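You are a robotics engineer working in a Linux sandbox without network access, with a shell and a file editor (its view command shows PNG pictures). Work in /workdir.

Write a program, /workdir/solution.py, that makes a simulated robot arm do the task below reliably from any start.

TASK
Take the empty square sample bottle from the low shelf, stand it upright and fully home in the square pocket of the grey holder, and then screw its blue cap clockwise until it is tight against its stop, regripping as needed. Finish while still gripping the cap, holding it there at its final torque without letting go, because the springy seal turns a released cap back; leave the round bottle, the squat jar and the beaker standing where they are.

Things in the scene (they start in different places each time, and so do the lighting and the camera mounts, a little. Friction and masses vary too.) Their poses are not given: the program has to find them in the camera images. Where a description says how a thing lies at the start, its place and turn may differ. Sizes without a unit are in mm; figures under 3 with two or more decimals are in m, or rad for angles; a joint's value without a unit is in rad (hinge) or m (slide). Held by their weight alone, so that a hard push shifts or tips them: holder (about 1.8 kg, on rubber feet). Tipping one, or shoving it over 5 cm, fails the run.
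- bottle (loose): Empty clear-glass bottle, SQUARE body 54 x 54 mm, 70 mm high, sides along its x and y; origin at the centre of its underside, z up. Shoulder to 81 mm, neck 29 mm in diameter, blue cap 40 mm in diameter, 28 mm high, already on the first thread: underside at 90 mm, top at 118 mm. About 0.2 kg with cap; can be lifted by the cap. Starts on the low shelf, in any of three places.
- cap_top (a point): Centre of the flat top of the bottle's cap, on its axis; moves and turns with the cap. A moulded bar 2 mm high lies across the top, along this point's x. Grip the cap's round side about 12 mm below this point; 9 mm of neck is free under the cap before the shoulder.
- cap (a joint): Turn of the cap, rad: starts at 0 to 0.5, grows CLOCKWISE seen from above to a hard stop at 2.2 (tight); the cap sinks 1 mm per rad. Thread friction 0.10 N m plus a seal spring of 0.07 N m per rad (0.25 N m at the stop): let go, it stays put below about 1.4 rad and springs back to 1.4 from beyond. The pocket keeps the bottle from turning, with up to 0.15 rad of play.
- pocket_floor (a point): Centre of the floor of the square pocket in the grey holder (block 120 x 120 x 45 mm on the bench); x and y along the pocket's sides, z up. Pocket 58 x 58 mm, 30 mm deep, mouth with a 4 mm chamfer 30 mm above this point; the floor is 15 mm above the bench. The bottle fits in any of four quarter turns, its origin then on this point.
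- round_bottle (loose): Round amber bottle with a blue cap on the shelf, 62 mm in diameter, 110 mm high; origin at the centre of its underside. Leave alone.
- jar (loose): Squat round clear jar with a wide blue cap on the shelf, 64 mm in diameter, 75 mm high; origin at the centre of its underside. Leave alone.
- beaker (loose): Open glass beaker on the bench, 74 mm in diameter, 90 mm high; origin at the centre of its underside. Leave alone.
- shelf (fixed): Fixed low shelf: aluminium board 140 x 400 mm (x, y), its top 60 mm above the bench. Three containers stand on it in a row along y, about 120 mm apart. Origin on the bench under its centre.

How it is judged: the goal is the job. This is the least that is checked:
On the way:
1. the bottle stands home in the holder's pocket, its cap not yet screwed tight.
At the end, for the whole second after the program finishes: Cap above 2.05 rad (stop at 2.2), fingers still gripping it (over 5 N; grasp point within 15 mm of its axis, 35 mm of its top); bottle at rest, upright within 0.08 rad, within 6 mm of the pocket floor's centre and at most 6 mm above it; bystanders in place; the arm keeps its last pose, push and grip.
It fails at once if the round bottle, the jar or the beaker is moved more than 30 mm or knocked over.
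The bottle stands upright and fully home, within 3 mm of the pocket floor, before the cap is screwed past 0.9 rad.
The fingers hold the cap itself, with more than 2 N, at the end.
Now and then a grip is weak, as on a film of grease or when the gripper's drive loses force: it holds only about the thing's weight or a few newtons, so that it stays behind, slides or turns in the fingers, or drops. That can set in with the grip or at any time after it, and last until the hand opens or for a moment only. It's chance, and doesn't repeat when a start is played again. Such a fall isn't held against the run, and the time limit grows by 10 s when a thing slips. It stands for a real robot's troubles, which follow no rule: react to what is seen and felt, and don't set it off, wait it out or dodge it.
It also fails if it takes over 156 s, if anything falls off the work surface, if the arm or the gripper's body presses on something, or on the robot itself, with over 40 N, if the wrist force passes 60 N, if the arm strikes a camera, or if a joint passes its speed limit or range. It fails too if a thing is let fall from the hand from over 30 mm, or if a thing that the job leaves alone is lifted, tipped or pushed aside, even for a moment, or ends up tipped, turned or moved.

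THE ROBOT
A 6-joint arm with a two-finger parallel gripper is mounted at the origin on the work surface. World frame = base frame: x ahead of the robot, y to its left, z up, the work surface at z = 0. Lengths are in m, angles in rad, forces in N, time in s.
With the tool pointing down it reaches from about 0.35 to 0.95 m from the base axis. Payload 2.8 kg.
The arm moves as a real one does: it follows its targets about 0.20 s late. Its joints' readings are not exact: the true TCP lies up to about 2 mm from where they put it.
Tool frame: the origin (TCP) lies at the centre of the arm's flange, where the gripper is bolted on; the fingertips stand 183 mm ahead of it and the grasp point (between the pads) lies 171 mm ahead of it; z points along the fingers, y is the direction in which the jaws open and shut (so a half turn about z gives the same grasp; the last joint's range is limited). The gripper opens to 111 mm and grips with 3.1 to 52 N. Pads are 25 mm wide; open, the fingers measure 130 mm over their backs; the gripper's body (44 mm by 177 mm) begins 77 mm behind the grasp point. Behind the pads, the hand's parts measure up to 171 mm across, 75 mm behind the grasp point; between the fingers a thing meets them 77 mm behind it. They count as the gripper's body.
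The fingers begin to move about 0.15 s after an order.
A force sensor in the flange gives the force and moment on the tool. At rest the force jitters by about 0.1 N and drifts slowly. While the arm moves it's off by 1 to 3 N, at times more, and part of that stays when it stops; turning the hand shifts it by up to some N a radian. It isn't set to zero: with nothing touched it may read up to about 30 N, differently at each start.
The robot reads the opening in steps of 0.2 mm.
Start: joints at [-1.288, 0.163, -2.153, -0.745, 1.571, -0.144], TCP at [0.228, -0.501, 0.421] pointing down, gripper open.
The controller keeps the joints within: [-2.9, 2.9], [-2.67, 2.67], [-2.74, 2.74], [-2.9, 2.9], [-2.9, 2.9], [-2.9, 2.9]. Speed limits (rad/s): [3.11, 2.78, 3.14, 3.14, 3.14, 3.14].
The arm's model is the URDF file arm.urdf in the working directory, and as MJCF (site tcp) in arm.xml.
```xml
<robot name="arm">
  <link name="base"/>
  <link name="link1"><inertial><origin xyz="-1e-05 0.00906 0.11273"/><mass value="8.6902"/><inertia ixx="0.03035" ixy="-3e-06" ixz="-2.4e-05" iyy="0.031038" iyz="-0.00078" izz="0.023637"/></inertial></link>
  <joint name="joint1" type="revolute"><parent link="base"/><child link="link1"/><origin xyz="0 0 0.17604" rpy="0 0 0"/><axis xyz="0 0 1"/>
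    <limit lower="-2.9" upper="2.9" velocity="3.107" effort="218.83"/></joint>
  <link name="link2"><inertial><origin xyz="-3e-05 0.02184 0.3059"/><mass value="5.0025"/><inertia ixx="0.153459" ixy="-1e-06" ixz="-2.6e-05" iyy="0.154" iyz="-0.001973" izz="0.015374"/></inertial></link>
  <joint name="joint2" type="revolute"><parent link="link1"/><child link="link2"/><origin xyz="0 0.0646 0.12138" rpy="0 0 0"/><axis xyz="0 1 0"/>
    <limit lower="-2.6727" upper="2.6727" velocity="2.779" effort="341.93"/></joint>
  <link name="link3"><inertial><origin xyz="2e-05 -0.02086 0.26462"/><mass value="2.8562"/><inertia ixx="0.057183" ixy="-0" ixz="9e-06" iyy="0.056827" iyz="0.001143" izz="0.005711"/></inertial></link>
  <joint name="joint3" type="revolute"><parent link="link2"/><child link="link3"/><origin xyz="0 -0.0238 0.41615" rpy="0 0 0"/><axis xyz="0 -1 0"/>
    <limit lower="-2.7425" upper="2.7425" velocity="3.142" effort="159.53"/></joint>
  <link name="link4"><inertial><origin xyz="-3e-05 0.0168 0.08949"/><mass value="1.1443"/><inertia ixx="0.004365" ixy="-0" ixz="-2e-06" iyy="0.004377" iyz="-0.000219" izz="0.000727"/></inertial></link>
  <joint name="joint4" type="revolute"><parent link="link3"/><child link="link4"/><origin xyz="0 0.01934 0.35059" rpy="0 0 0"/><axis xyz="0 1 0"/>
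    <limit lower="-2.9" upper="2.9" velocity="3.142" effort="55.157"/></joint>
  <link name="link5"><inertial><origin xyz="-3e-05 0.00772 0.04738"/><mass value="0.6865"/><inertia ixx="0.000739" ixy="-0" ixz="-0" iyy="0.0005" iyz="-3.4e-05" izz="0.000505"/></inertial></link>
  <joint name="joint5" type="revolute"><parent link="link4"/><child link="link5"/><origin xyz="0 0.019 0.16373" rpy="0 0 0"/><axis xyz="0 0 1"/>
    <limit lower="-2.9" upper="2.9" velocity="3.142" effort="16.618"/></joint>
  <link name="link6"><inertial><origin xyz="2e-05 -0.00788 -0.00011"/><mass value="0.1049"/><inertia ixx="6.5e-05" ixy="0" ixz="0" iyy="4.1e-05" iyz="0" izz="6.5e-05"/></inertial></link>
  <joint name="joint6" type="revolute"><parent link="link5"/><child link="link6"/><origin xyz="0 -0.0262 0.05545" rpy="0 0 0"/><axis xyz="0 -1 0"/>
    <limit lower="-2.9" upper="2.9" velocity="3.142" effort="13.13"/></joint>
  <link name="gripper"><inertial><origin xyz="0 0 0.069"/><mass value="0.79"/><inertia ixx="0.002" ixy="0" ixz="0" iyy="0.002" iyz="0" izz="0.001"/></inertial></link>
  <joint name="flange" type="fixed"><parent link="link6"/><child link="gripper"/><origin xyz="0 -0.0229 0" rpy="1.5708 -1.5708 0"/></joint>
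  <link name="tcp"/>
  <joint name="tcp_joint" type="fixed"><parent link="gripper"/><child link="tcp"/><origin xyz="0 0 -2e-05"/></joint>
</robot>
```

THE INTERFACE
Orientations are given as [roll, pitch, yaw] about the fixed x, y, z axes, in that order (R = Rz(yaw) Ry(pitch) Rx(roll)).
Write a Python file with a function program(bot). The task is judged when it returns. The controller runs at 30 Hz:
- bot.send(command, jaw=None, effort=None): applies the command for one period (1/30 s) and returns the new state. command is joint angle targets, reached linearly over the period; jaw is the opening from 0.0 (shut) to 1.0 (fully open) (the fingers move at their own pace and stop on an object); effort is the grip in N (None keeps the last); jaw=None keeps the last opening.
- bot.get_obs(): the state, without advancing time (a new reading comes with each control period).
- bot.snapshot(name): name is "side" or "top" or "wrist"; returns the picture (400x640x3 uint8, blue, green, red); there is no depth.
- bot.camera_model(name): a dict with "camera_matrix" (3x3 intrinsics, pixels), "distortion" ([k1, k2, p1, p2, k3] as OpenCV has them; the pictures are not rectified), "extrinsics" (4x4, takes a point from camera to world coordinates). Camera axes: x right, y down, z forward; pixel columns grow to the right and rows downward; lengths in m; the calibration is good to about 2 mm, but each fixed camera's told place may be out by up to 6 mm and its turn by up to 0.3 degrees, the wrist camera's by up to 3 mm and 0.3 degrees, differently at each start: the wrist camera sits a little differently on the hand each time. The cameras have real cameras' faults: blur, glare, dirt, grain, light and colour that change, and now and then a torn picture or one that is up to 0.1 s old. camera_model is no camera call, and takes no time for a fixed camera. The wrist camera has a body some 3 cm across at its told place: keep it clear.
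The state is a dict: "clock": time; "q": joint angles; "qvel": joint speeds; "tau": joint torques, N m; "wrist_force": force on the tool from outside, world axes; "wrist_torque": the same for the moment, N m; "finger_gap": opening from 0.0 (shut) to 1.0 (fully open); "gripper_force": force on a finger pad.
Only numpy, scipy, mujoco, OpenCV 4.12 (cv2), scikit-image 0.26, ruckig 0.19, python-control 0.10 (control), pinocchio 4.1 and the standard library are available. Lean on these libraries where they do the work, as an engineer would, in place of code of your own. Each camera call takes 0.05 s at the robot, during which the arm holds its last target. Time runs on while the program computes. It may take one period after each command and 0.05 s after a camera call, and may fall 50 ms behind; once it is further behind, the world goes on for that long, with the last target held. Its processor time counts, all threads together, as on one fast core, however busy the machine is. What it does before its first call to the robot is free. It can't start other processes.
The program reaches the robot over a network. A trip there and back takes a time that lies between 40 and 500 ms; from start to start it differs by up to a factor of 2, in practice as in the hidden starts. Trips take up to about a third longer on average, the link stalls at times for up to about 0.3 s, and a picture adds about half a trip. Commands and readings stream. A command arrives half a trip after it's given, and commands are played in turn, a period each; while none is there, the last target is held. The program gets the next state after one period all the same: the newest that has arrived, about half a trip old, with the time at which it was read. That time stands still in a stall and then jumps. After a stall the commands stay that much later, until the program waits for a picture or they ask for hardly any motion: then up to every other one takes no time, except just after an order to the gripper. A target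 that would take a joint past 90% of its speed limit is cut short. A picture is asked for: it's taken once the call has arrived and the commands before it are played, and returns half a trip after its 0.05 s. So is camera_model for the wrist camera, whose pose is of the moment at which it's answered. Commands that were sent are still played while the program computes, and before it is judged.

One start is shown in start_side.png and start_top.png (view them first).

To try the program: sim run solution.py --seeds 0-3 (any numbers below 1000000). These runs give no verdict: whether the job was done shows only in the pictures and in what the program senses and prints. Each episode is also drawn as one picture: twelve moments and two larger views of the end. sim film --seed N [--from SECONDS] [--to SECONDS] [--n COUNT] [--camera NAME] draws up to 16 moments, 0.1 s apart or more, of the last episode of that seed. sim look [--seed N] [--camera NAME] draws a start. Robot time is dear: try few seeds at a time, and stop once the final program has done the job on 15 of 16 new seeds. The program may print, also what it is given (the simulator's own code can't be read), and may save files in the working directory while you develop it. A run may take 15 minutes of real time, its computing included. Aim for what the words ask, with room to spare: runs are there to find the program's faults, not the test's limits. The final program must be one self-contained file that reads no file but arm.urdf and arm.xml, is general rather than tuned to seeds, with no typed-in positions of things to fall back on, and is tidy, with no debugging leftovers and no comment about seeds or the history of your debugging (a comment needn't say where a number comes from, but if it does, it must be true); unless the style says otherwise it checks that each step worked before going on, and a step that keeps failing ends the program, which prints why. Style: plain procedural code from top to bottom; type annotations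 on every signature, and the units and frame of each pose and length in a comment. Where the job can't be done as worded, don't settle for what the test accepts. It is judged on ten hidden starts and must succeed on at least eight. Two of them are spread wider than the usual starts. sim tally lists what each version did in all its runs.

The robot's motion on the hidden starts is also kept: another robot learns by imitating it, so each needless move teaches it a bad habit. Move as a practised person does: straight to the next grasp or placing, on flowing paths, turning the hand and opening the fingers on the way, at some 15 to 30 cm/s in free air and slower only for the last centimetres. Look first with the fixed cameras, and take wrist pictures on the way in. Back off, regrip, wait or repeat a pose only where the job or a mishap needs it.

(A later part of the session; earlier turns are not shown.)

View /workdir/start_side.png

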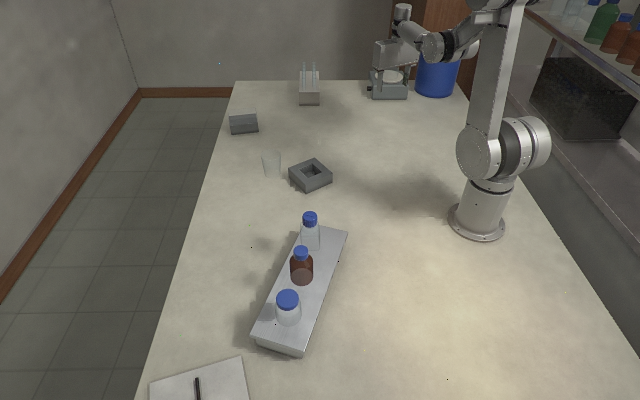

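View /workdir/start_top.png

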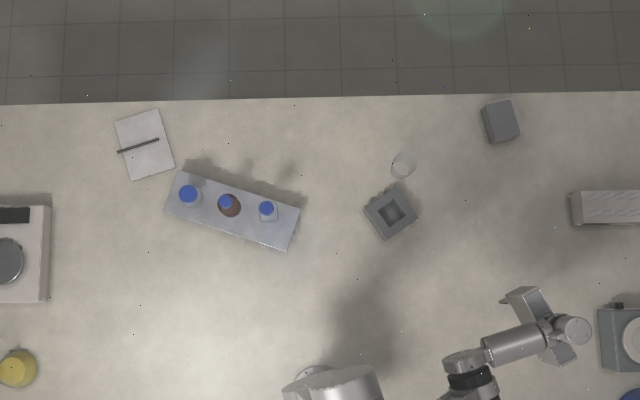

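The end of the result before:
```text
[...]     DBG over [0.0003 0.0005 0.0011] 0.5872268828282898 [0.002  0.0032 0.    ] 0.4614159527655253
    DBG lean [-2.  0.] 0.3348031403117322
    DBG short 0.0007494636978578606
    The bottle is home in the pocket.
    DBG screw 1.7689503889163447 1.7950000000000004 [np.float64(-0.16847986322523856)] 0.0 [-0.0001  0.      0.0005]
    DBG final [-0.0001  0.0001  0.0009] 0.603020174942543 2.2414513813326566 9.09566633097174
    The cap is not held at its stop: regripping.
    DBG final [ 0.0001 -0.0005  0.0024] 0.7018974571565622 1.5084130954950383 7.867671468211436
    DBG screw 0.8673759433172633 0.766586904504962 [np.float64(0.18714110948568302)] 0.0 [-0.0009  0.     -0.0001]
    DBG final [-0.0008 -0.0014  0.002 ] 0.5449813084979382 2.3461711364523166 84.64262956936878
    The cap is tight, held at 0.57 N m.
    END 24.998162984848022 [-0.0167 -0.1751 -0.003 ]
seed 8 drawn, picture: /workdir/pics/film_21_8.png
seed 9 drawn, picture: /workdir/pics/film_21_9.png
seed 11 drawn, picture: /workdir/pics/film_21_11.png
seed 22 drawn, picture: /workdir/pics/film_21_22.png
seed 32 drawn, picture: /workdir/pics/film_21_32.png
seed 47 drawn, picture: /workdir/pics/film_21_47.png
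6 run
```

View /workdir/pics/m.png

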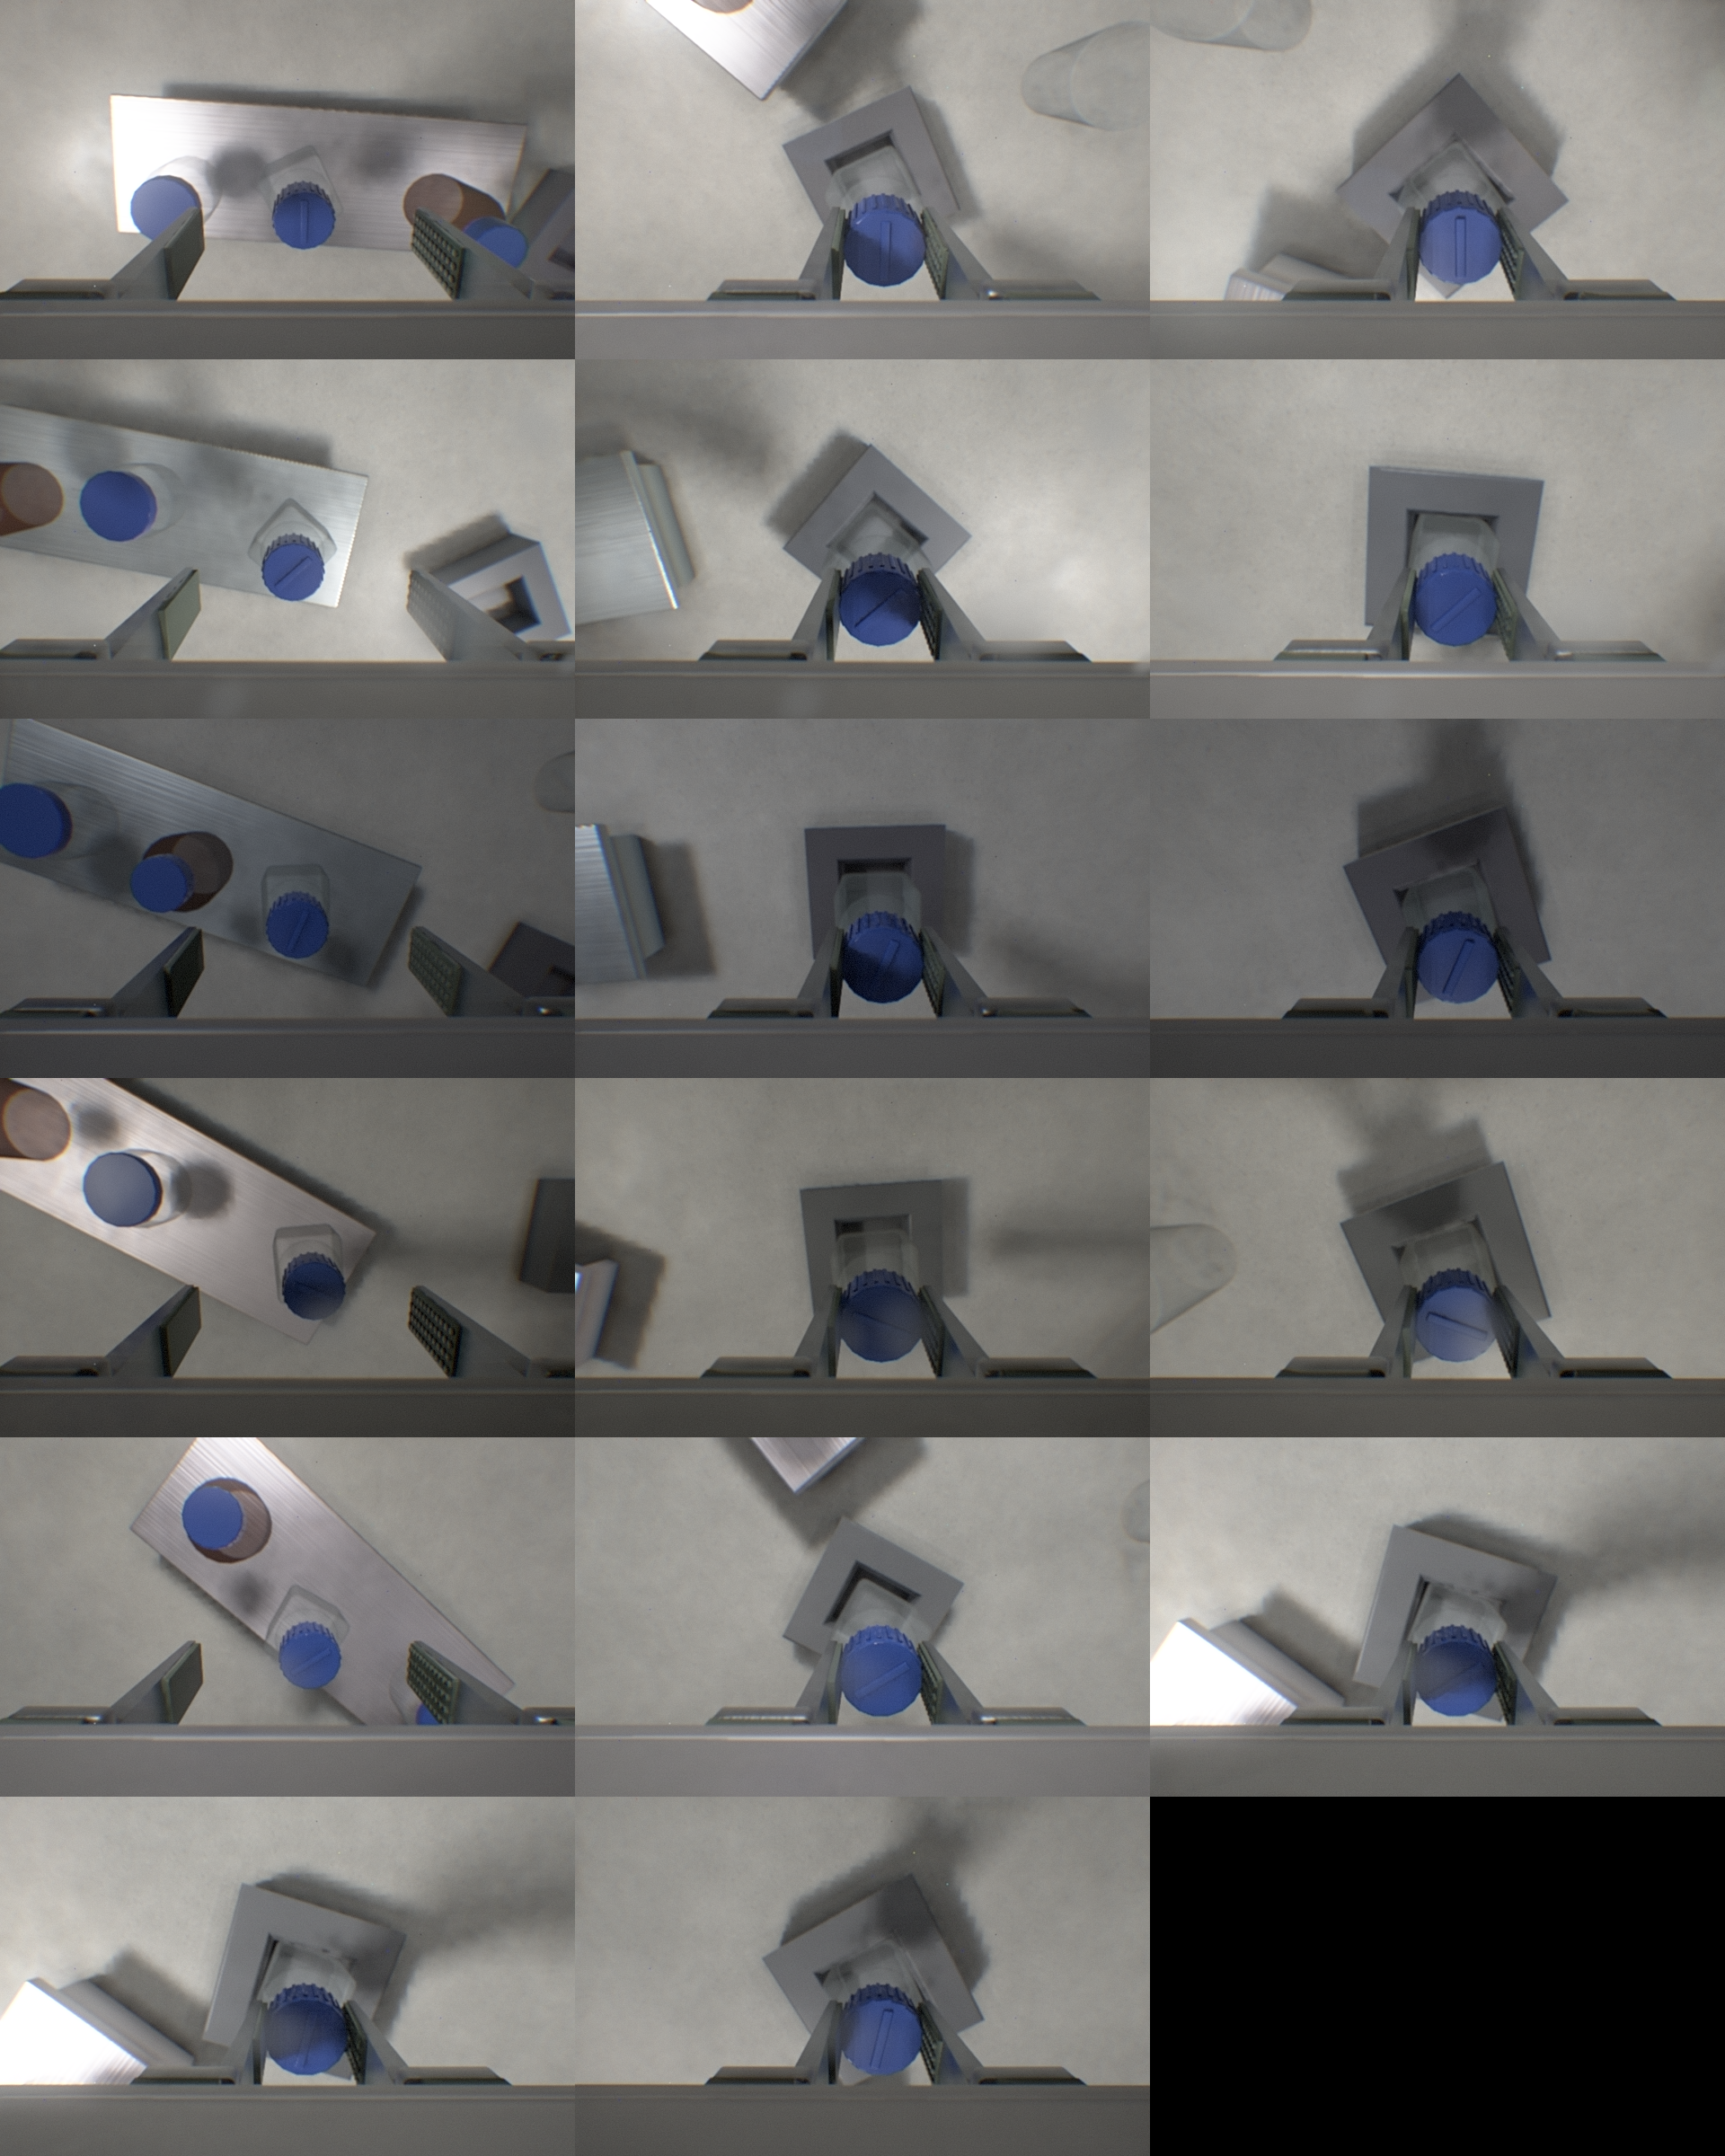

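```bash
cd /workdir; sed -i "s/a\[3\].plot(t,(g('wrist_torque')-g('wrist_torque')\[0\])\[:,2\])/a[3].plot(t,(g('wrist_torque')-g('wrist_torque')[0])[:,2],t,np.maximum(g('tau')[:,5]-.7,-.2))/; s/figsize=(7\*len(fs)/figsize=(6*len(fs)/; s/D\['log'\]\[100:\]/D['log'][190:]/;s/set_ylim(-10,20)/set_ylim(-10,35)/" dev/show.py; sed -i "s/%10\*\*12}/%10**12}_{abs(int(bot.get_obs()[\"wrist_force\"][0]*1000))}/" dev/wrap.py; python3 dev/show.py data/run_216828872928.pkl data/run_216828873742.pkl data/run_216847680878.pkl data/run_216849264030.pkl
```

View /workdir/pics/p.png

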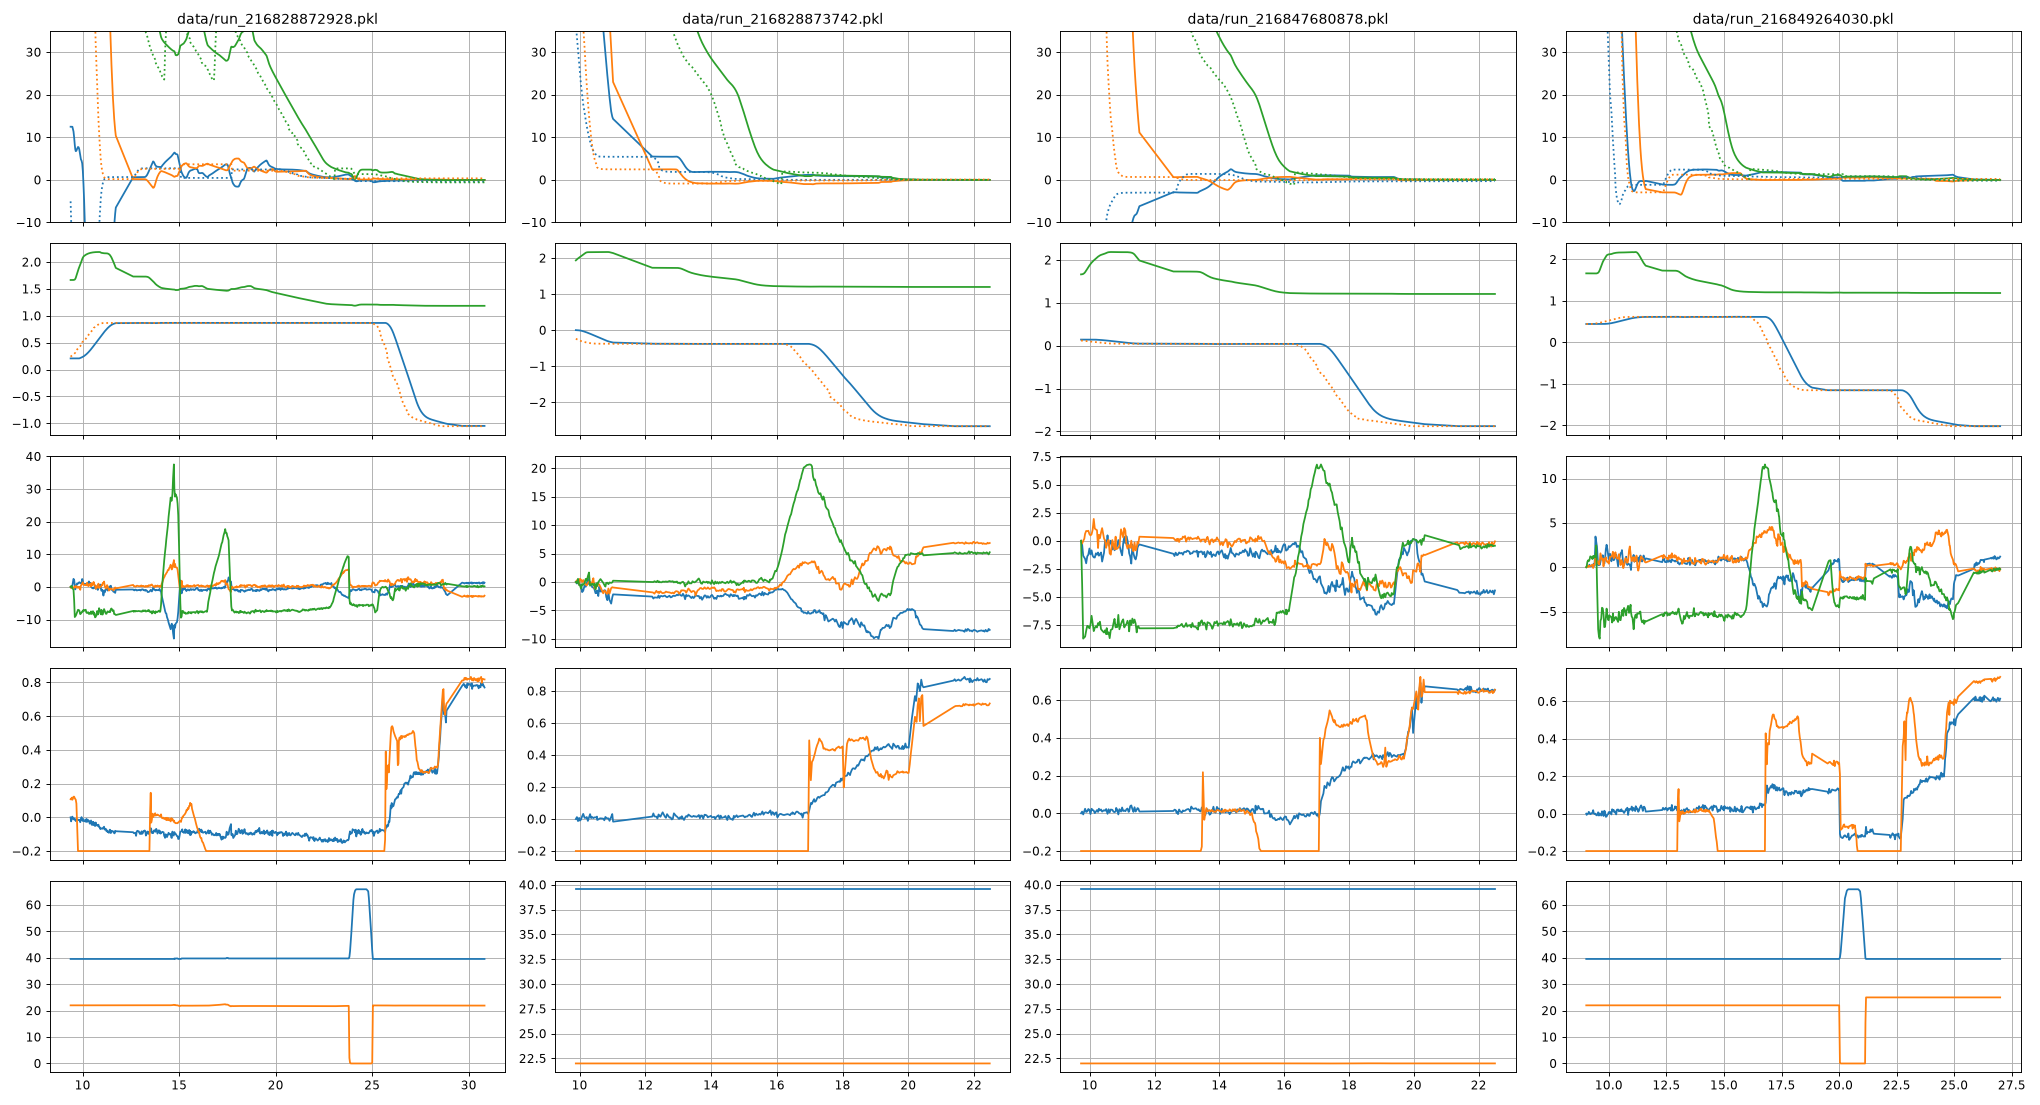

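```bash
cd /workdir; python3 - <<'E'
s=open('dev/head.py').read()
s=s[:s.index("\n\ndef fit_lean")]
a=s.index("GRIP = 22");b=s.index("PUSH =")
s=s[:a]+'''CARRY_GRIP = 18.0  # N; on the pocket's rim the cap slides in the pads before the wrist is overloaded
SCREW_GRIP = 23.0  # N; at its stop the cap slips in the pads before the holder is dragged round
BASE_OFFSET = -0.0018  # m along tool x from a held bottle's cap to its base, as seen from the wrist
'''+s[b:]
open('dev/head.py','w').write(s)
t=open('dev/tail.py').read()
def rep(a,b):
    global t
    assert a in t,a
    t=t.replace(a,b)
def sub(a,b,new):
    global t
    i=t.index(a);j=t.index(b,i);t=t[:i]+new+t[j:]
rep("effort: float = GRIP","effort: float = CARRY_GRIP");rep("close_on_cap(arm, GRIP)","close_on_cap(arm, CARRY_GRIP)");rep("0.0, GRIP)","0.0, SCREW_GRIP)");rep("back, GRIP + 3 * attempt","back, SCREW_GRIP + 3 * attempt")
rep("spin @ fit_lean(view, cap, body_yaw, tool), 0]","BASE_OFFSET * spin @ tool[:3, 0], 0]")
rep('''    for attempt in range(5):
        if attempt:
            print("The cap''','''    order_jaws(arm, 0.0, SCREW_GRIP)
    for attempt in range(5):
        if attempt:
            print("The cap''')
rep('''        return [raised(start, 0.015), *(np.r_[p[:2], height + GRIP_HEIGHT, p[3]] for p in high), goal]''','''        high = [np.r_[pose[:2], height + GRIP_HEIGHT, pose[3]] for pose in high]
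        return [raised(start, 0.015), *high, raised(goal, 0.005), goal]''')
rep('''    goal = np.r_[holder[:2], HOLDER_TOP + 0.022 + GRIP_HEIGHT, yaw]
''','''    # Stop 3 mm short: the first joint sticks for a moment if the last correction reverses it.
    onward = np.array([-holder[1], holder[0]]) / np.hypot(*holder[:2])
    onward *= np.sign(onward @ (holder[:2] - arm["pose"][:2]))
    goal = np.r_[holder[:2] - 0.003 * onward, HOLDER_TOP + 0.02 + GRIP_HEIGHT, yaw]
''')
rep("turn: float, free: Array) -> None:\n    \"\"\"Turn the cap","turn: float, free: Array) -> float:\n    \"\"\"Turn the cap")
rep("until its stop is felt or the grip gives way.\"\"\"","until its stop is felt or the grip gives way.\n    Gives how far (N m) the torque reading drifted with the turning.\"\"\"")
sub("    extras, drift =","    while travel","    turned, drift, torques = 0.0, 0.0, []  # rad as read at the joints, N m, N m\n")
sub('        turned = wrap(start[3]','def read_turn','''        before, turned = turned, wrap(start[3] - hand_pose(arm["state"]["q"])[3], 2 * np.pi)
        thread = 0.10 + 0.07 * (turn + turned)  # N m of friction and seal
        torques.append(load(arm, free)[5] - drift)
        drift += 0.11 * abs(turned - before) * np.sign(torques[-1] - thread)
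        at_stop = np.mean(torques[-3:]) > thread + (0.16 if turned > expected - 0.15 else 0.35)
        slipping = turned > 0.35 and max(torques[-10:]) < 0.4 * thread
        if at_stop or slipping:
            break
    print("DBG screw", travel, expected, torques[-1:], drift, give)
    return drift


''')
rep('''        screw(arm, seat[:2], turn, free)
''','''        drift = screw(arm, seat[:2], turn, free)
        free = free - [[0, 0, 0], [0, 0, drift]]  # tool z points down
''')
rep('''effort: float) -> None:
    """Let the bottle settle''','''effort: float) -> Array:
    """Let the bottle settle''')
rep('''with `effort` (N)."""
    release''','''with `effort` (N). Gives the wrench read while nothing was touched."""
    release''')
rep('''    if not close_on_cap(arm, effort):
        print("The new grip is weak.")
''','''    hold(arm, 1.0, lambda: abs(arm["state"]["q"][5] - arm["joints"][5]) < 0.4)
    free = tool_wrench(arm)
    if not close_on_cap(arm, effort):
        print("The new grip is weak.")
    return free
''')
rep("                    regrip(arm","                    free = regrip(arm");rep("            regrip(arm, seat, back","            free = regrip(arm, seat, back")
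open('dev/tail.py','w').write(t)
E
cat > dev/fault.sh <<'E'
# usage: fault.sh seed steps_after_close
cat dev/head.py dev/tail.py dev/wrap.py > dev/fault_$1.py
cat >> dev/fault_$1.py <<F
def FAULT(D,q,jaw,effort):
    n=len(D['log'])
    if jaw==0 and 'n0' not in D: D['n0']=n
    if 'n0' in D and n==D['n0']+$2: print('FAULT',D['log'][-1][1]['clock'],hand_pose(q)); return 0.40,None
    if 'n0' in D and n==D['n0']+$2+9: return 0.0,None
    return jaw,effort
F
sim run dev/fault_$1.py --seeds $1
E
bash dev/fault.sh 9 75; bash dev/fault.sh 47 290;  bash dev/fault.sh 3 130
```

```text
seed 9: ran (23.42 s, 0.48 s of it while the program computed)
  peaks (forces smoothed over 0.04 s; joint_speed as a share of its limit): {'wrist_N': 5.87, 'joint_speed': 0.36}
  printed:
    /workdir/data/run_216927837245_3462.pkl
    DBG survey [0.5  0.16] [0.503 0.022 0.467 0.265] [ 0.4887 -0.174   1.309 ] 0.5633423328399658 0.4805772006511688
    DBG cap (array([0.4919, 0.1586, 0.1622]), 0.3698000865947222) [ 0.067  -0.0105  0.0212] True
    DBG body [0.4925 0.1588 0.164 ] 0.20943951023931956 53.25323109803031 0.44000000000000006 0.25752668925929345
    FAULT 10.25 [ 0.3916 -0.0569  0.216   0.6436]
    The bottle is not home: finding it to take it again.
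    DBG cap None [ 0.067  -0.0105  0.0212] True
    DBG cap None [ 0.067  -0.0105  0.0212] True
    DBG cap None [ 0.067  -0.0105  0.0212] True
    Stopped: the wrist camera does not show the square bottle standing upright.
    END 0.0 [-0.0089 -0.0175 -0.0162]
seed 9 drawn, picture: /workdir/pics/film_22_9.png
1 run
seed 47: ran (29.18 s, 0.51 s of it while the program computed)
  peaks (forces smoothed over 0.04 s; joint_speed as a share of its limit): {'wrist_N': 16.27, 'joint_speed': 0.35}
  printed:
    /workdir/data/run_216945440221_5713.pkl
    DBG survey [0.62  0.256] [0.671 0.349 0.605 0.112] [ 0.4756 -0.0507  0.1121] 0.5150255560874939 0.5510129332542419
    DBG cap (array([0.6112, 0.246 , 0.1655]), 0.24975014206131618) [ 0.0655 -0.009   0.0168] True
    DBG body [0.6108 0.2456 0.164 ] 2.600540585471551 46.60955634347404 0.48 0.4443862111986824
    DBG over [0.0004 0.0007 0.0016] 0.7073155635585096 [ 0.0022  0.0037 -0.0063] 0.4453163043862257
    DBG short 0.0008008740164585637
    The bottle is home in the pocket.
    FAULT 18.2167 [ 0.4682 -0.0575  0.1207 -1.1303]
    DBG screw 1.8222837222496793 1.7950000000000004 [np.float64(0.003902777229275428)] -0.15144549190245085 [-0.0003  0.      0.0005]
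    DBG final [-0.0003 -0.0009  0.0023] 0.4656736241781516 1.606882850614698 6.058133358913381
    The cap is not held at its stop: regripping.
    DBG final [ 0.0003 -0.0008  0.0022] 0.6713857994643035 1.5196163880149816 7.780353063077825
    DBG screw 0.8571702771556234 0.7553836119850188 [np.float64(0.5420209956493716)] 0.024168968678119393 [ 0.  0. -0.]
    DBG final [-0.0004 -0.0016  0.0021] 0.7883384977437515 2.3224678439323734 101.22670900374888
    The cap is tight, held at 0.96 N m.
    END 26.000206768512726 [ 0.0001 -0.0337 -0.0173]
seed 47 drawn, picture: /workdir/pics/film_23_47.png
1 run
seed 3: ran (28.79 s, 0.51 s of it while the program computed)
  peaks (forces smoothed over 0.04 s; joint_speed as a share of its limit): {'wrist_N': 8.81, 'joint_speed': 0.35}
  printed:
    /workdir/data/run_216971616451_3202.pkl
    DBG survey [0.656 0.223] [0.557 0.016 0.584 0.139] [ 0.5157 -0.2384  0.9725] 0.5605674386024475 0.5338042378425598
    DBG cap (array([0.6529, 0.228 , 0.1671]), 0.2878251179970164) [ 0.0667 -0.0093  0.0201] True
    DBG body [0.6519 0.2278 0.164 ] 2.652900463031381 121.80421572397475 0.30000000000000004 0.4505183216060721
    FAULT 12.6833 [ 0.5128 -0.2309  0.171  -0.2926]
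    The bottle is not home: finding it to take it again.
    DBG cap (array([ 0.5133, -0.2305,  0.1259]), 0.39747564825821513) [ 0.0667 -0.0093  0.0201] True
    DBG body [ 0.5114 -0.2309  0.119 ] 2.251474735072685 43.718787494295206 0.28 0.42269230497082677
    The bottle is home in the pocket.
    DBG screw 2.067411527004771 1.9950000000000003 [np.float64(0.4515574356489225)] 0.03893629015945356 [ 0.  0. -0.]
    DBG final [ 0.0004 -0.0017  0.0027] 0.6136657360342497 2.3339046738526 144.68106315015876
    The cap is tight, held at 0.84 N m.
    END 22.937231361865997 [-0.0016 -0.0216 -0.0026]
seed 3 drawn, picture: /workdir/pics/film_24_3.png
1 run
```

View /workdir/pics/film_22_9.png

```bash
cd /workdir; python3 dev/show.py data/run_216927837245_3462.pkl
```

View /workdir/pics/m.png

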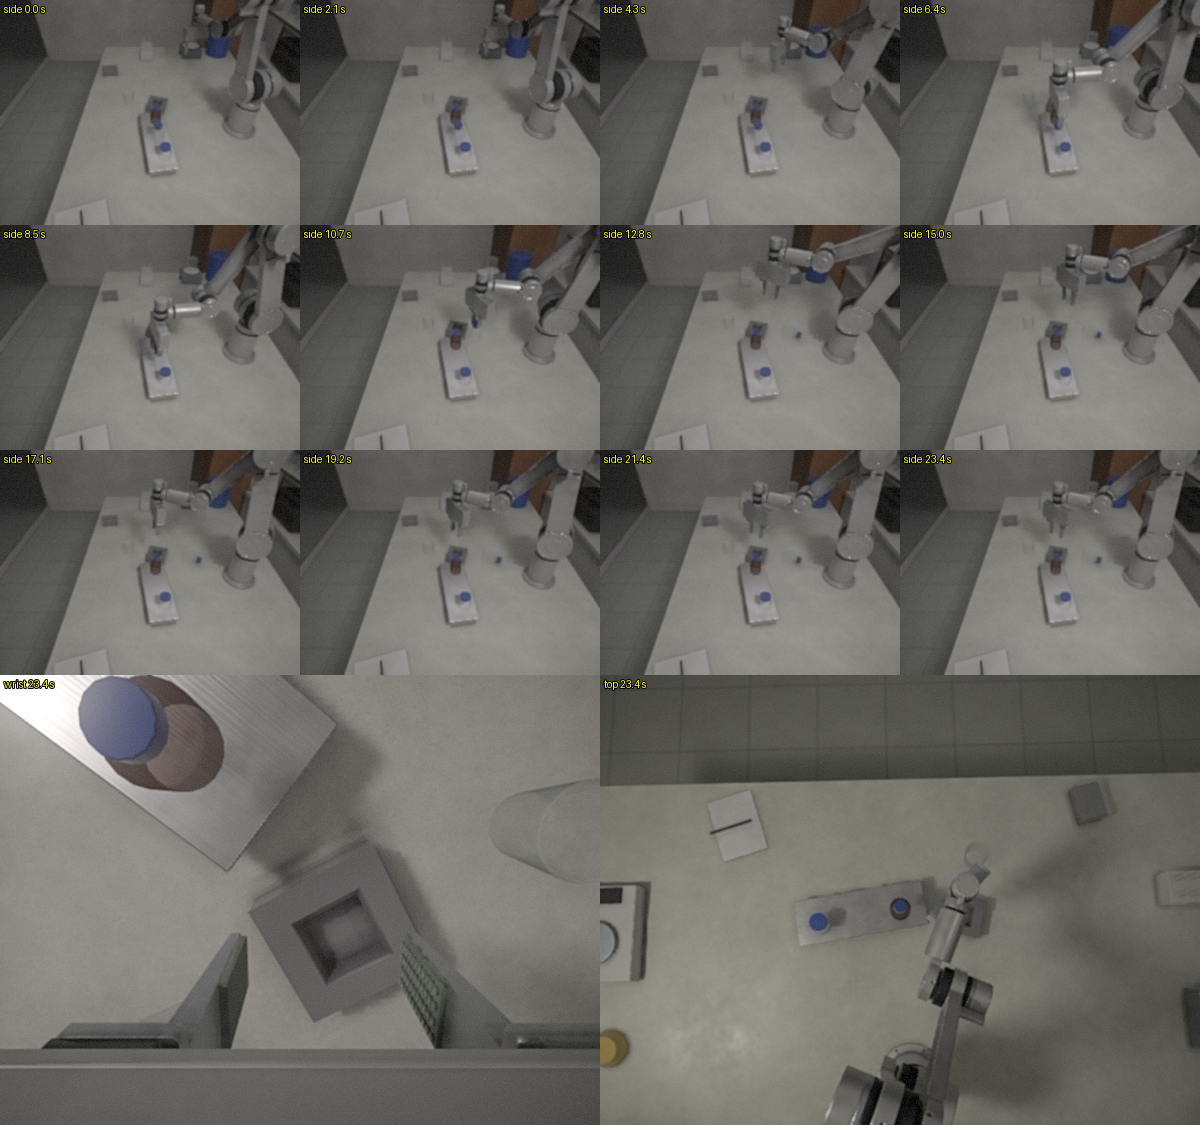

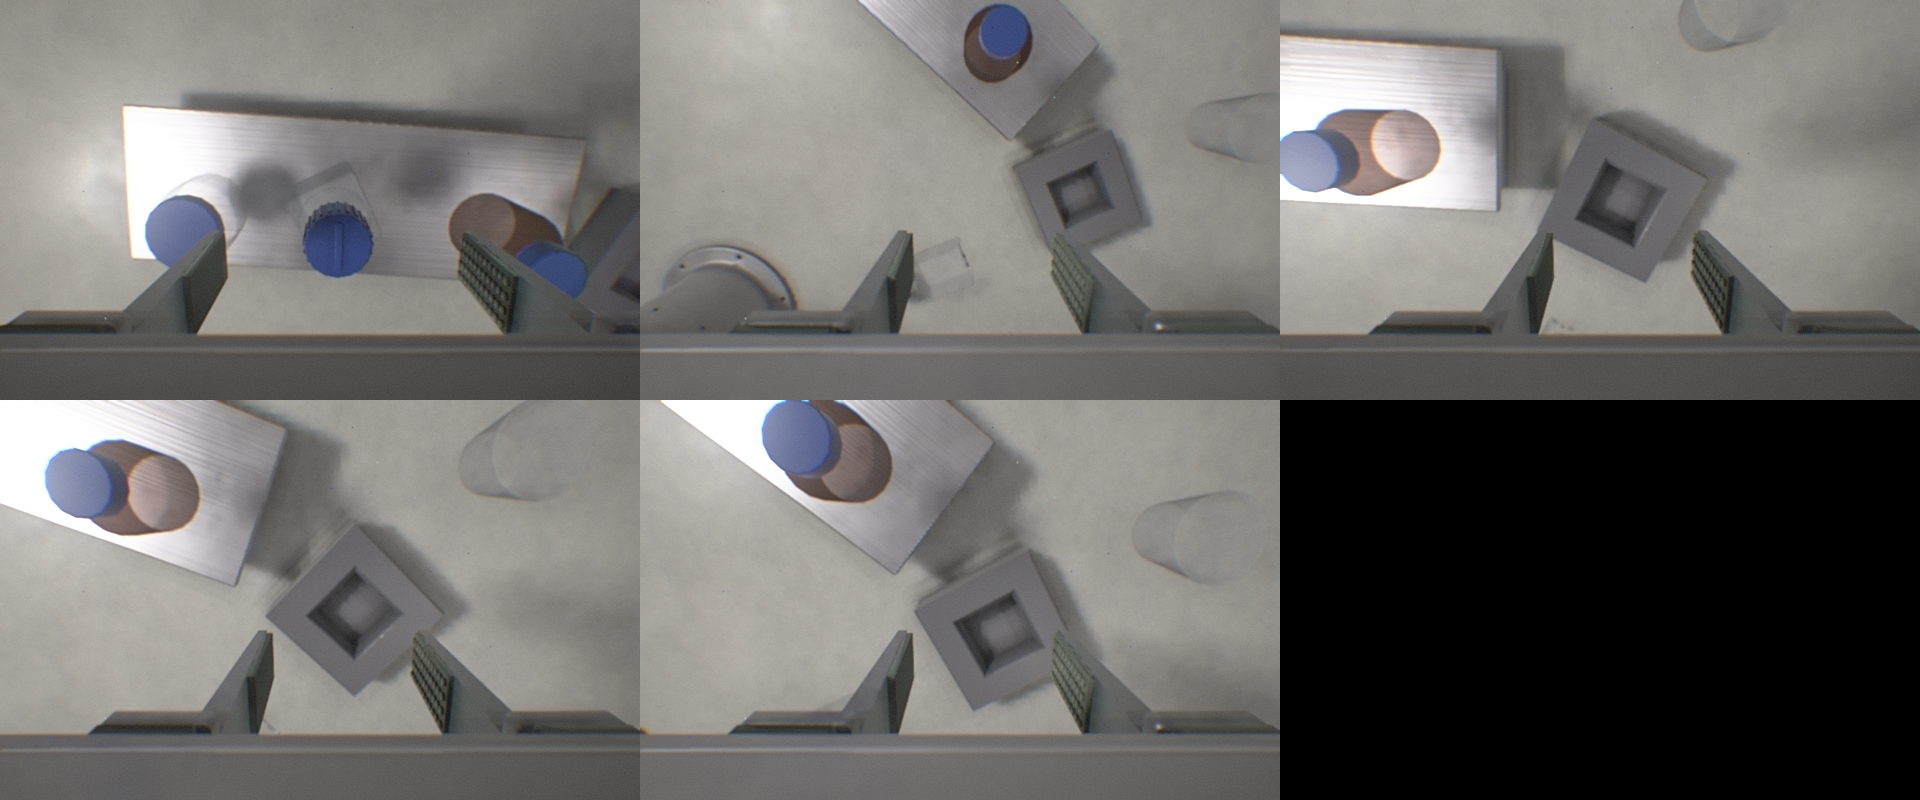

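```bash
cd /workdir; python3 - <<'E'
def rep(a,b):
    global t
    assert a in t,a
    t=t.replace(a,b)
def sub(a,b,new):
    global t
    i=t.index(a);j=t.index(b,i);t=t[:i]+new+t[j:]
t=open('dev/head.py').read()
sub("def cap_rims","def grid_search",'''def rotation(yaw: float, pitch: float = 0.0) -> Array:
    """The 3x3 rotation by a pitch about y and then a yaw about z (rad)."""
    return pin.rpy.rpyToMatrix(0.0, float(pitch), float(yaw))


def cap_rims(centre: Array, axes: Array) -> Array:
    """Points (m, world frame) on both rims of a cap with this centre and these axes (3x3)."""
    angles = np.linspace(0, 2 * np.pi, 48, endpoint=False)
    ring = CAP_RADIUS * np.c_[np.cos(angles), np.sin(angles), np.zeros(48)]
    return centre + np.r_[ring + [0, 0, CAP_HEIGHT / 2], ring - [0, 0, CAP_HEIGHT / 2]] @ axes.T


''')
rep("cap_rims(centre))","cap_rims(centre, np.eye(3)))");rep("cap_rims(cap, 1.15)","cap_rims(cap, 1.15 * np.eye(3))")
sub("def spots","def holder_scores",'''def spots(plan: Array, faint: float) -> Array:
    """Small patches that stand out in a plan view of a colour, near 1 unless below `faint`."""
    patches = cv2.morphologyEx(plan, cv2.MORPH_TOPHAT, np.ones((41, 41)))
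    patches = np.maximum(patches - np.median(patches[::4, ::4]), 0)
    return patches / np.maximum(cv2.dilate(cv2.blur(patches, (5, 5)), np.ones((25, 25))), faint)


def cap_scores(view: View, height: float, radius: float) -> Array:
    """How much each BENCH cell looks like a blue cap of this radius at this height (m)."""
    plan = spots(plan_view(view, view["blue"], height), 0.25)
    return 2 * (disc_mean(plan, radius) - disc_mean(plan, radius * np.sqrt(2)))


''')
rep('plan_view(v, spots(v["amber"], 0.15), SHELF_TOP + 0.04)','spots(plan_view(v, v["amber"], SHELF_TOP + 0.04), 0.15)')
t=t[:t.index("def body_outline")]+'''def body_score(view: View, cap: Array, axes: Array) -> float:
    """How clearly the glass body's outline shows, for a bottle with these axes (3x3) and its cap
    centred here (m, world frame)."""
    sides = np.concatenate([square_edges(np.zeros((1, 3)), BODY_HALF, height - CAP_MIDDLE)[0]
                            for height in (0.0, BODY_TOP)])
    corners = cap + (0.94 * sides + 0.06 * sides[:, ::-1]).reshape(-1, 3) @ axes.T  # rounded off
    order = cv2.convexHull(project(view, corners).astype(np.float32), returnPoints=False)[:, 0]
    outline = np.stack([corners[order], corners[np.roll(order, 1)]], axis=1)
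    lengths = np.linalg.norm(np.diff(project(view, outline), axis=1)[:, 0], axis=1)
    shifts = 0.0008 * np.array([[x, y, 0] for x in (-1, 0, 1) for y in (-1, 0, 1)])
    contrast = edge_contrast(view, outline + shifts[:, None, None], 3 * view["grain"])
    return float(np.abs(contrast.mean(axis=2) @ lengths).max() / lengths.sum())


def fit_turn(view: View, cap: Array, bar: float) -> tuple[float, float]:
    """How far (rad) the loose cap's bar stands clockwise of the glass body, and how clearly."""
    view = without(view, cap_rims(cap, 1.15 * np.eye(3)))
    turns = np.linspace(-0.1, 0.6, 36)
    scores = [body_score(view, cap, rotation(bar + turn)) for turn in turns]
    smooth = ndimage.gaussian_filter1d(scores, 1.5, mode="nearest")
    return float(turns[smooth.argmax()]), float(np.ptp(smooth))


def fit_lying(view: View, guess: Array) -> tuple[Array, float] | None:
    """If the bottle whose cap is near a guess lies on its side: the cap's centre (m, world frame)
    and the heading from base to cap (rad, world frame)."""
    upright, extent = fit_cap(view, guess, 0.05), blue_extent(view, guess, 0.05, 0.14)
    if upright is None or extent is None:
        return None

    def misfit(trial: Array) -> Array:
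        rims = cap_rims(trial[:3], rotation(trial[3], QUARTER))
        return (project(view, rims) @ DIRECTIONS).max(axis=0) - extent

    fit = min((optimize.least_squares(misfit, np.r_[upright[0], yaw], x_scale=[1, 1, 1, 50])
               for yaw in (0.0, 1.0, 2.0)), key=lambda result: result.cost)
    print("DBG lying", fit.x, np.median(np.abs(fit.fun)), upright)
    if np.median(np.abs(fit.fun)) > upright[1] and upright[0][2] > 0.07:
        return None
    floor = SHELF_TOP if fit.x[2] > BODY_HALF + SHELF_TOP / 2 else 0.0
    cap = at_height(view, fit.x[:3], floor + BODY_HALF)
    headings = fit.x[3] + np.add.outer([0, np.pi], np.linspace(-0.2, 0.2, 41)).ravel()
    return cap, max(headings, key=lambda yaw: body_score(view, cap, rotation(yaw, QUARTER)))
'''
rep("FREE_SPEED =","NEAREST_REACH = 0.35  # m from the base's axis with the fingers pointing down\nFREE_SPEED =")
rep("PUSH =","PIVOT_GRIP = 4.0  # N; light enough for the cap to swivel between the pads\nPUSH =")
open('dev/head.py','w').write(t)

t=open('dev/tail.py').read()
rep("cap_rims(cap, 1.15)","cap_rims(cap, 1.15 * np.eye(3))")
rep("pin.rpy.rpyToMatrix(0.0, 0.0, ","rotation(")
rep("    best_length, best = np.inf","    nearest = min(0.41, np.hypot(*start[:2]) - 0.01, np.hypot(*goal[:2]) - 0.01)  # m from the base\n    best_length, best = np.inf")
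rep("            if np.all(room >= wanted) and length","            clear = np.all(room >= wanted) and np.linalg.norm(path, axis=1).min() > nearest\n            if clear and length")
sub("def find_again","def screw(",'''def find_again(arm: Arm, neighbours: Array) -> Array:
    """Let go, rise over where the slip was felt and look with every camera; gives the cap's
    centre (m, world frame)."""
    lookout = np.r_[hand_pose(arm["state"]["q"])[:2], 0.32, arm["pose"][3]]
    release(arm)
    move(arm, [raised(arm["pose"], lookout[2] - arm["pose"][2]), lookout])
    for attempt in range(3):
        if attempt:
            move(arm, [arm["pose"] + [0, 0.03, 0.03, -0.6]])
        views = [wrist_view(arm), *fixed_views(arm["bot"])]
        found = []
        for height in np.arange(BODY_HALF, SHELF_TOP + CAP_TOP, 0.02):
            scores = sum(cv2.dilate(cap_scores(v, height, CAP_RADIUS), np.ones((3, 3))) for v in views)
            place, score = best_place(scores, list(neighbours))
            found.append((score, *place, height))
        print("DBG found", max(found))
        if max(found)[0] > 0.7:  # more than one camera can give
            return np.array(max(found)[1:])
    raise RuntimeError("the bottle slipped and cannot be found again")


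def stand_up(arm: Arm, cap: Array, heading: float, neighbours: Array) -> Array:
    """Pinch the cap of the lying bottle and swing it up about the edge of its base; gives the
    cap's new centre. Places in m and the heading from base to cap in rad, world frame."""
    yaw = arm["pose"][3] + wrap(heading - arm["pose"][3], np.pi)
    edge = cap - rotation(heading, QUARTER) @ [-BODY_HALF, 0, CAP_MIDDLE]
    arc = [np.r_[edge + rotation(heading, pitch) @ [-BODY_HALF, 0, CAP_MIDDLE], yaw]
           for pitch in np.linspace(QUARTER, 0, 12)]
    for pose in arc:
        beside = np.abs((neighbours - pose[:2]) @ rotation(yaw)[:2, :2])  # m along tool x and y
        blocked = pose[2] < 0.1 and np.all(beside < [0.06, 0.125], axis=1).any()
        if blocked or np.hypot(*pose[:2]) < NEAREST_REACH:
            raise RuntimeError("the bottle has fallen over where the hand cannot get at it")
    pinch, free = raised(arc[0], -0.005), tool_wrench(arm)
    above = raised(pinch, arm["pose"][2] - pinch[2])
    if move(arm, [above, raised(above, -0.02), pinch],
            lambda heights: np.interp(heights, [0.08, 0.14], [0.025, 0.15]),
            lambda: load(arm, free)[2] > 8.0):
        move(arm, [above])
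        raise RuntimeError("something is in the way of the fallen bottle's cap")
    if close_on_cap(arm, PIVOT_GRIP):
        move(arm, [raised(pose, -0.006) for pose in arc[1:]], lambda heights: 0.08)
        hold(arm, 0.3)
    release(arm)
    move(arm, [raised(arm["pose"], above[2] - arm["pose"][2])])
    return arc[-1][:3]


def recover(arm: Arm, holder: Array, neighbours: Array) -> Array:
    """Get back above the bottle after a slip, standing it up if it fell over; gives the rough
    centre of its cap (m, world frame)."""
    for _ in range(3):
        guess = find_again(arm, neighbours)
        if np.hypot(*guess[:2]) < NEAREST_REACH:
            raise RuntimeError("the bottle has fallen too near the robot's base to be reached")
        go_above(arm, guess[:2], screwing_yaw(holder))
        lying = fit_lying(wrist_view(arm), guess) if guess[2] < CAP_TOP else None
        if lying is None:
            return guess
        print("The bottle lies on its side: standing it up.")
        guess = stand_up(arm, *lying, neighbours)
        standing = fit_cap(wrist_view(arm), guess, 0.04)
        if standing is not None and abs(standing[0][2] - guess[2]) < 0.02:
            return standing[0]
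    raise RuntimeError("the fallen bottle does not stand up")


''')
rep('''        top, side = (make_view(bot.camera_model(name), bot.snapshot(name))
                     for name in ("top", "side"))
''','''        top, side = fixed_views(bot)
''')
rep("def wrist_view",'''def fixed_views(bot: Any) -> list[View]:
    """Fresh views from the top and the side camera."""
    return [make_view(bot.camera_model(name), bot.snapshot(name)) for name in ("top", "side")]


def wrist_view''')
rep("            guess = find_again(arm, neighbours)\n        go_above(arm, guess[:2], screwing_yaw(holder))\n        cap,","            guess = recover(arm, holder, neighbours)\n        cap,")
rep("the cap's centre\n    for attempt in range(4)","the cap's centre\n    go_above(arm, place, screwing_yaw(holder))\n    for attempt in range(4)")
rep("speed_at: Callable[[Array], Array] | None","speed_at: Callable[[Array], Any] | None")
open('dev/tail.py','w').write(t)
E
cat > dev/t10.py <<'E'
from load import *
for fn in sorted(glob.glob('data/run_*')+glob.glob('data/old/*')):
    D=pickle.load(open(fn,'rb'));top,side=[make_view(D[n],im) for n,im,_ in D['pics'][:2]];b,o,s=find_containers(top,side);print(b,o.ravel(),round(s,2),(b-hand_pose(D['pics'][2][2]['q'])[:2]).round(3))
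E
python3 dev/t10.py; bash dev/fault.sh 12 80;  bash dev/fault.sh 13 90
```

```text
[0.545 0.151] [0.461 0.385 0.494 0.271] 0.57 [-0.  0.]
[0.602 0.085] [0.629 0.22  0.647 0.331] 0.4 [0. 0.]
[0.569 0.145] [0.557 0.265 0.578 0.019] 0.53 [-0.  0.]
[0.569 0.145] [0.557 0.265 0.578 0.019] 0.53 [-0.  0.]
[0.602 0.085] [0.629 0.22  0.647 0.331] 0.4 [0. 0.]
[0.533 0.055] [0.557 0.319 0.572 0.196] 0.54 [0. 0.]
[0.5  0.16] [0.503 0.022 0.467 0.265] 0.57 [-0.  0.]
[0.47  0.001] [0.506 0.256 0.506 0.136] 0.52 [-0.001  0.   ]
[0.56  0.055] [0.584 0.148 0.62  0.256] 0.55 [-0.  0.]
[0.485 0.082] [0.56  0.343 0.524 0.229] 0.53 [-0.  0.]
[0.62  0.256] [0.671 0.349 0.605 0.112] 0.51 [0. 0.]
[0.5  0.16] [0.503 0.022 0.467 0.265] 0.57 [-0.  0.]
[0.62  0.256] [0.671 0.349 0.605 0.112] 0.51 [0. 0.]
[0.656 0.223] [0.557 0.016 0.584 0.139] 0.55 [0. 0.]
seed 12: ran (38.28 s, 1.07 s of it while the program computed)
  peaks (forces smoothed over 0.04 s; joint_speed as a share of its limit): {'wrist_N': 15.01, 'joint_speed': 0.35}
  printed:
    /workdir/data/run_217527823691_2980.pkl
    DBG survey [0.5   0.319] [0.452 0.412 0.527 0.187] [ 0.5692 -0.3184  0.1993] 0.5635436177253723 0.6260949969291687
    DBG cap (array([0.4978, 0.3156, 0.1633]), 0.2462467688558263) [ 0.0651 -0.0091  0.0209] True
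    DBG body [0.498  0.3157 0.164 ] 3.01941960595019 13.045900479103665 0.48 0.2980399691255508
    FAULT 11.3167 [ 0.4254  0.0719  0.216  -0.0181]
    The bottle is not home: finding it to take it again.
    DBG found (1.4576411247253418, np.float64(0.4250000000000002), np.float64(0.03700000000000059), np.float64(0.107))
    DBG lying [0.4214 0.0304 0.0964 0.9306] 1.9240659531013762 (array([0.4234, 0.0307, 0.1009]), 0.4055549395510525)
    DBG cap (array([0.4241, 0.0309, 0.1028]), 0.3926228780167449) [ 0.0651 -0.0091  0.0209] True
    DBG body [0.4244 0.031  0.104 ] 3.01941960595019 65.72048563561579 0.4600000000000001 0.47794800187316444
    DBG over [-0.0004  0.     -0.0021] 0.7798813554454966 [ 0.0013 -0.      0.    ] 0.5156494904671025
    DBG short 0.001632417203310449
    The bottle is home in the pocket.
    DBG screw 1.827116095734114 1.8150000000000004 [np.float64(0.44139328537851086)] 0.18368471999927038 [0.     0.0004 0.0004]
    DBG final [ 0.0003 -0.0019  0.003 ] 0.46381074522417975 2.2762411976724017 132.72741527819184
    The cap is tight, held at 0.41 N m.
    END 23.00091862678528 [-0.0115  0.0076 -0.0128]
seed 12 drawn, picture: /workdir/pics/film_25_12.png
1 run
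seed 13: stopped at 23.31 s: the force at the wrist passed 60 N (23.31 s, 1.13 s of it while the program computed)
  peaks (forces smoothed over 0.04 s; joint_speed as a share of its limit): {'wrist_N': 60.85, 'joint_speed': 0.24}
  printed:
    /workdir/data/run_217554562141_1874.pkl
    DBG survey [0.596 0.28 ] [0.626 0.16  0.59  0.394] [ 0.5099 -0.3218  0.3427] 0.5484948754310608 0.47133690118789673
    DBG cap (array([0.5911, 0.2752, 0.1636]), 0.23849175291291402) [ 0.0669 -0.0109  0.0206] True
    DBG body [0.5912 0.2752 0.164 ] 1.9722220547535925 19.337049686875805 -0.020000000000000004 0.4852848245635913
    FAULT 10.7083 [ 0.4876 -0.1359  0.216  -0.04  ]
    The bottle is not home: finding it to take it again.
    DBG found (1.0951035022735596, np.float64(0.5750000000000004), np.float64(-0.24799999999999967), np.float64(0.047))
    DBG lying [ 0.5739 -0.2534  0.0178  2.2058] 0.40016114066139963 (array([ 0.5765, -0.2522,  0.0296]), 0.87590527082844)
    The bottle lies on its side: standing it up.
seed 13 drawn, picture: /workdir/pics/film_26_13.png
1 run
```

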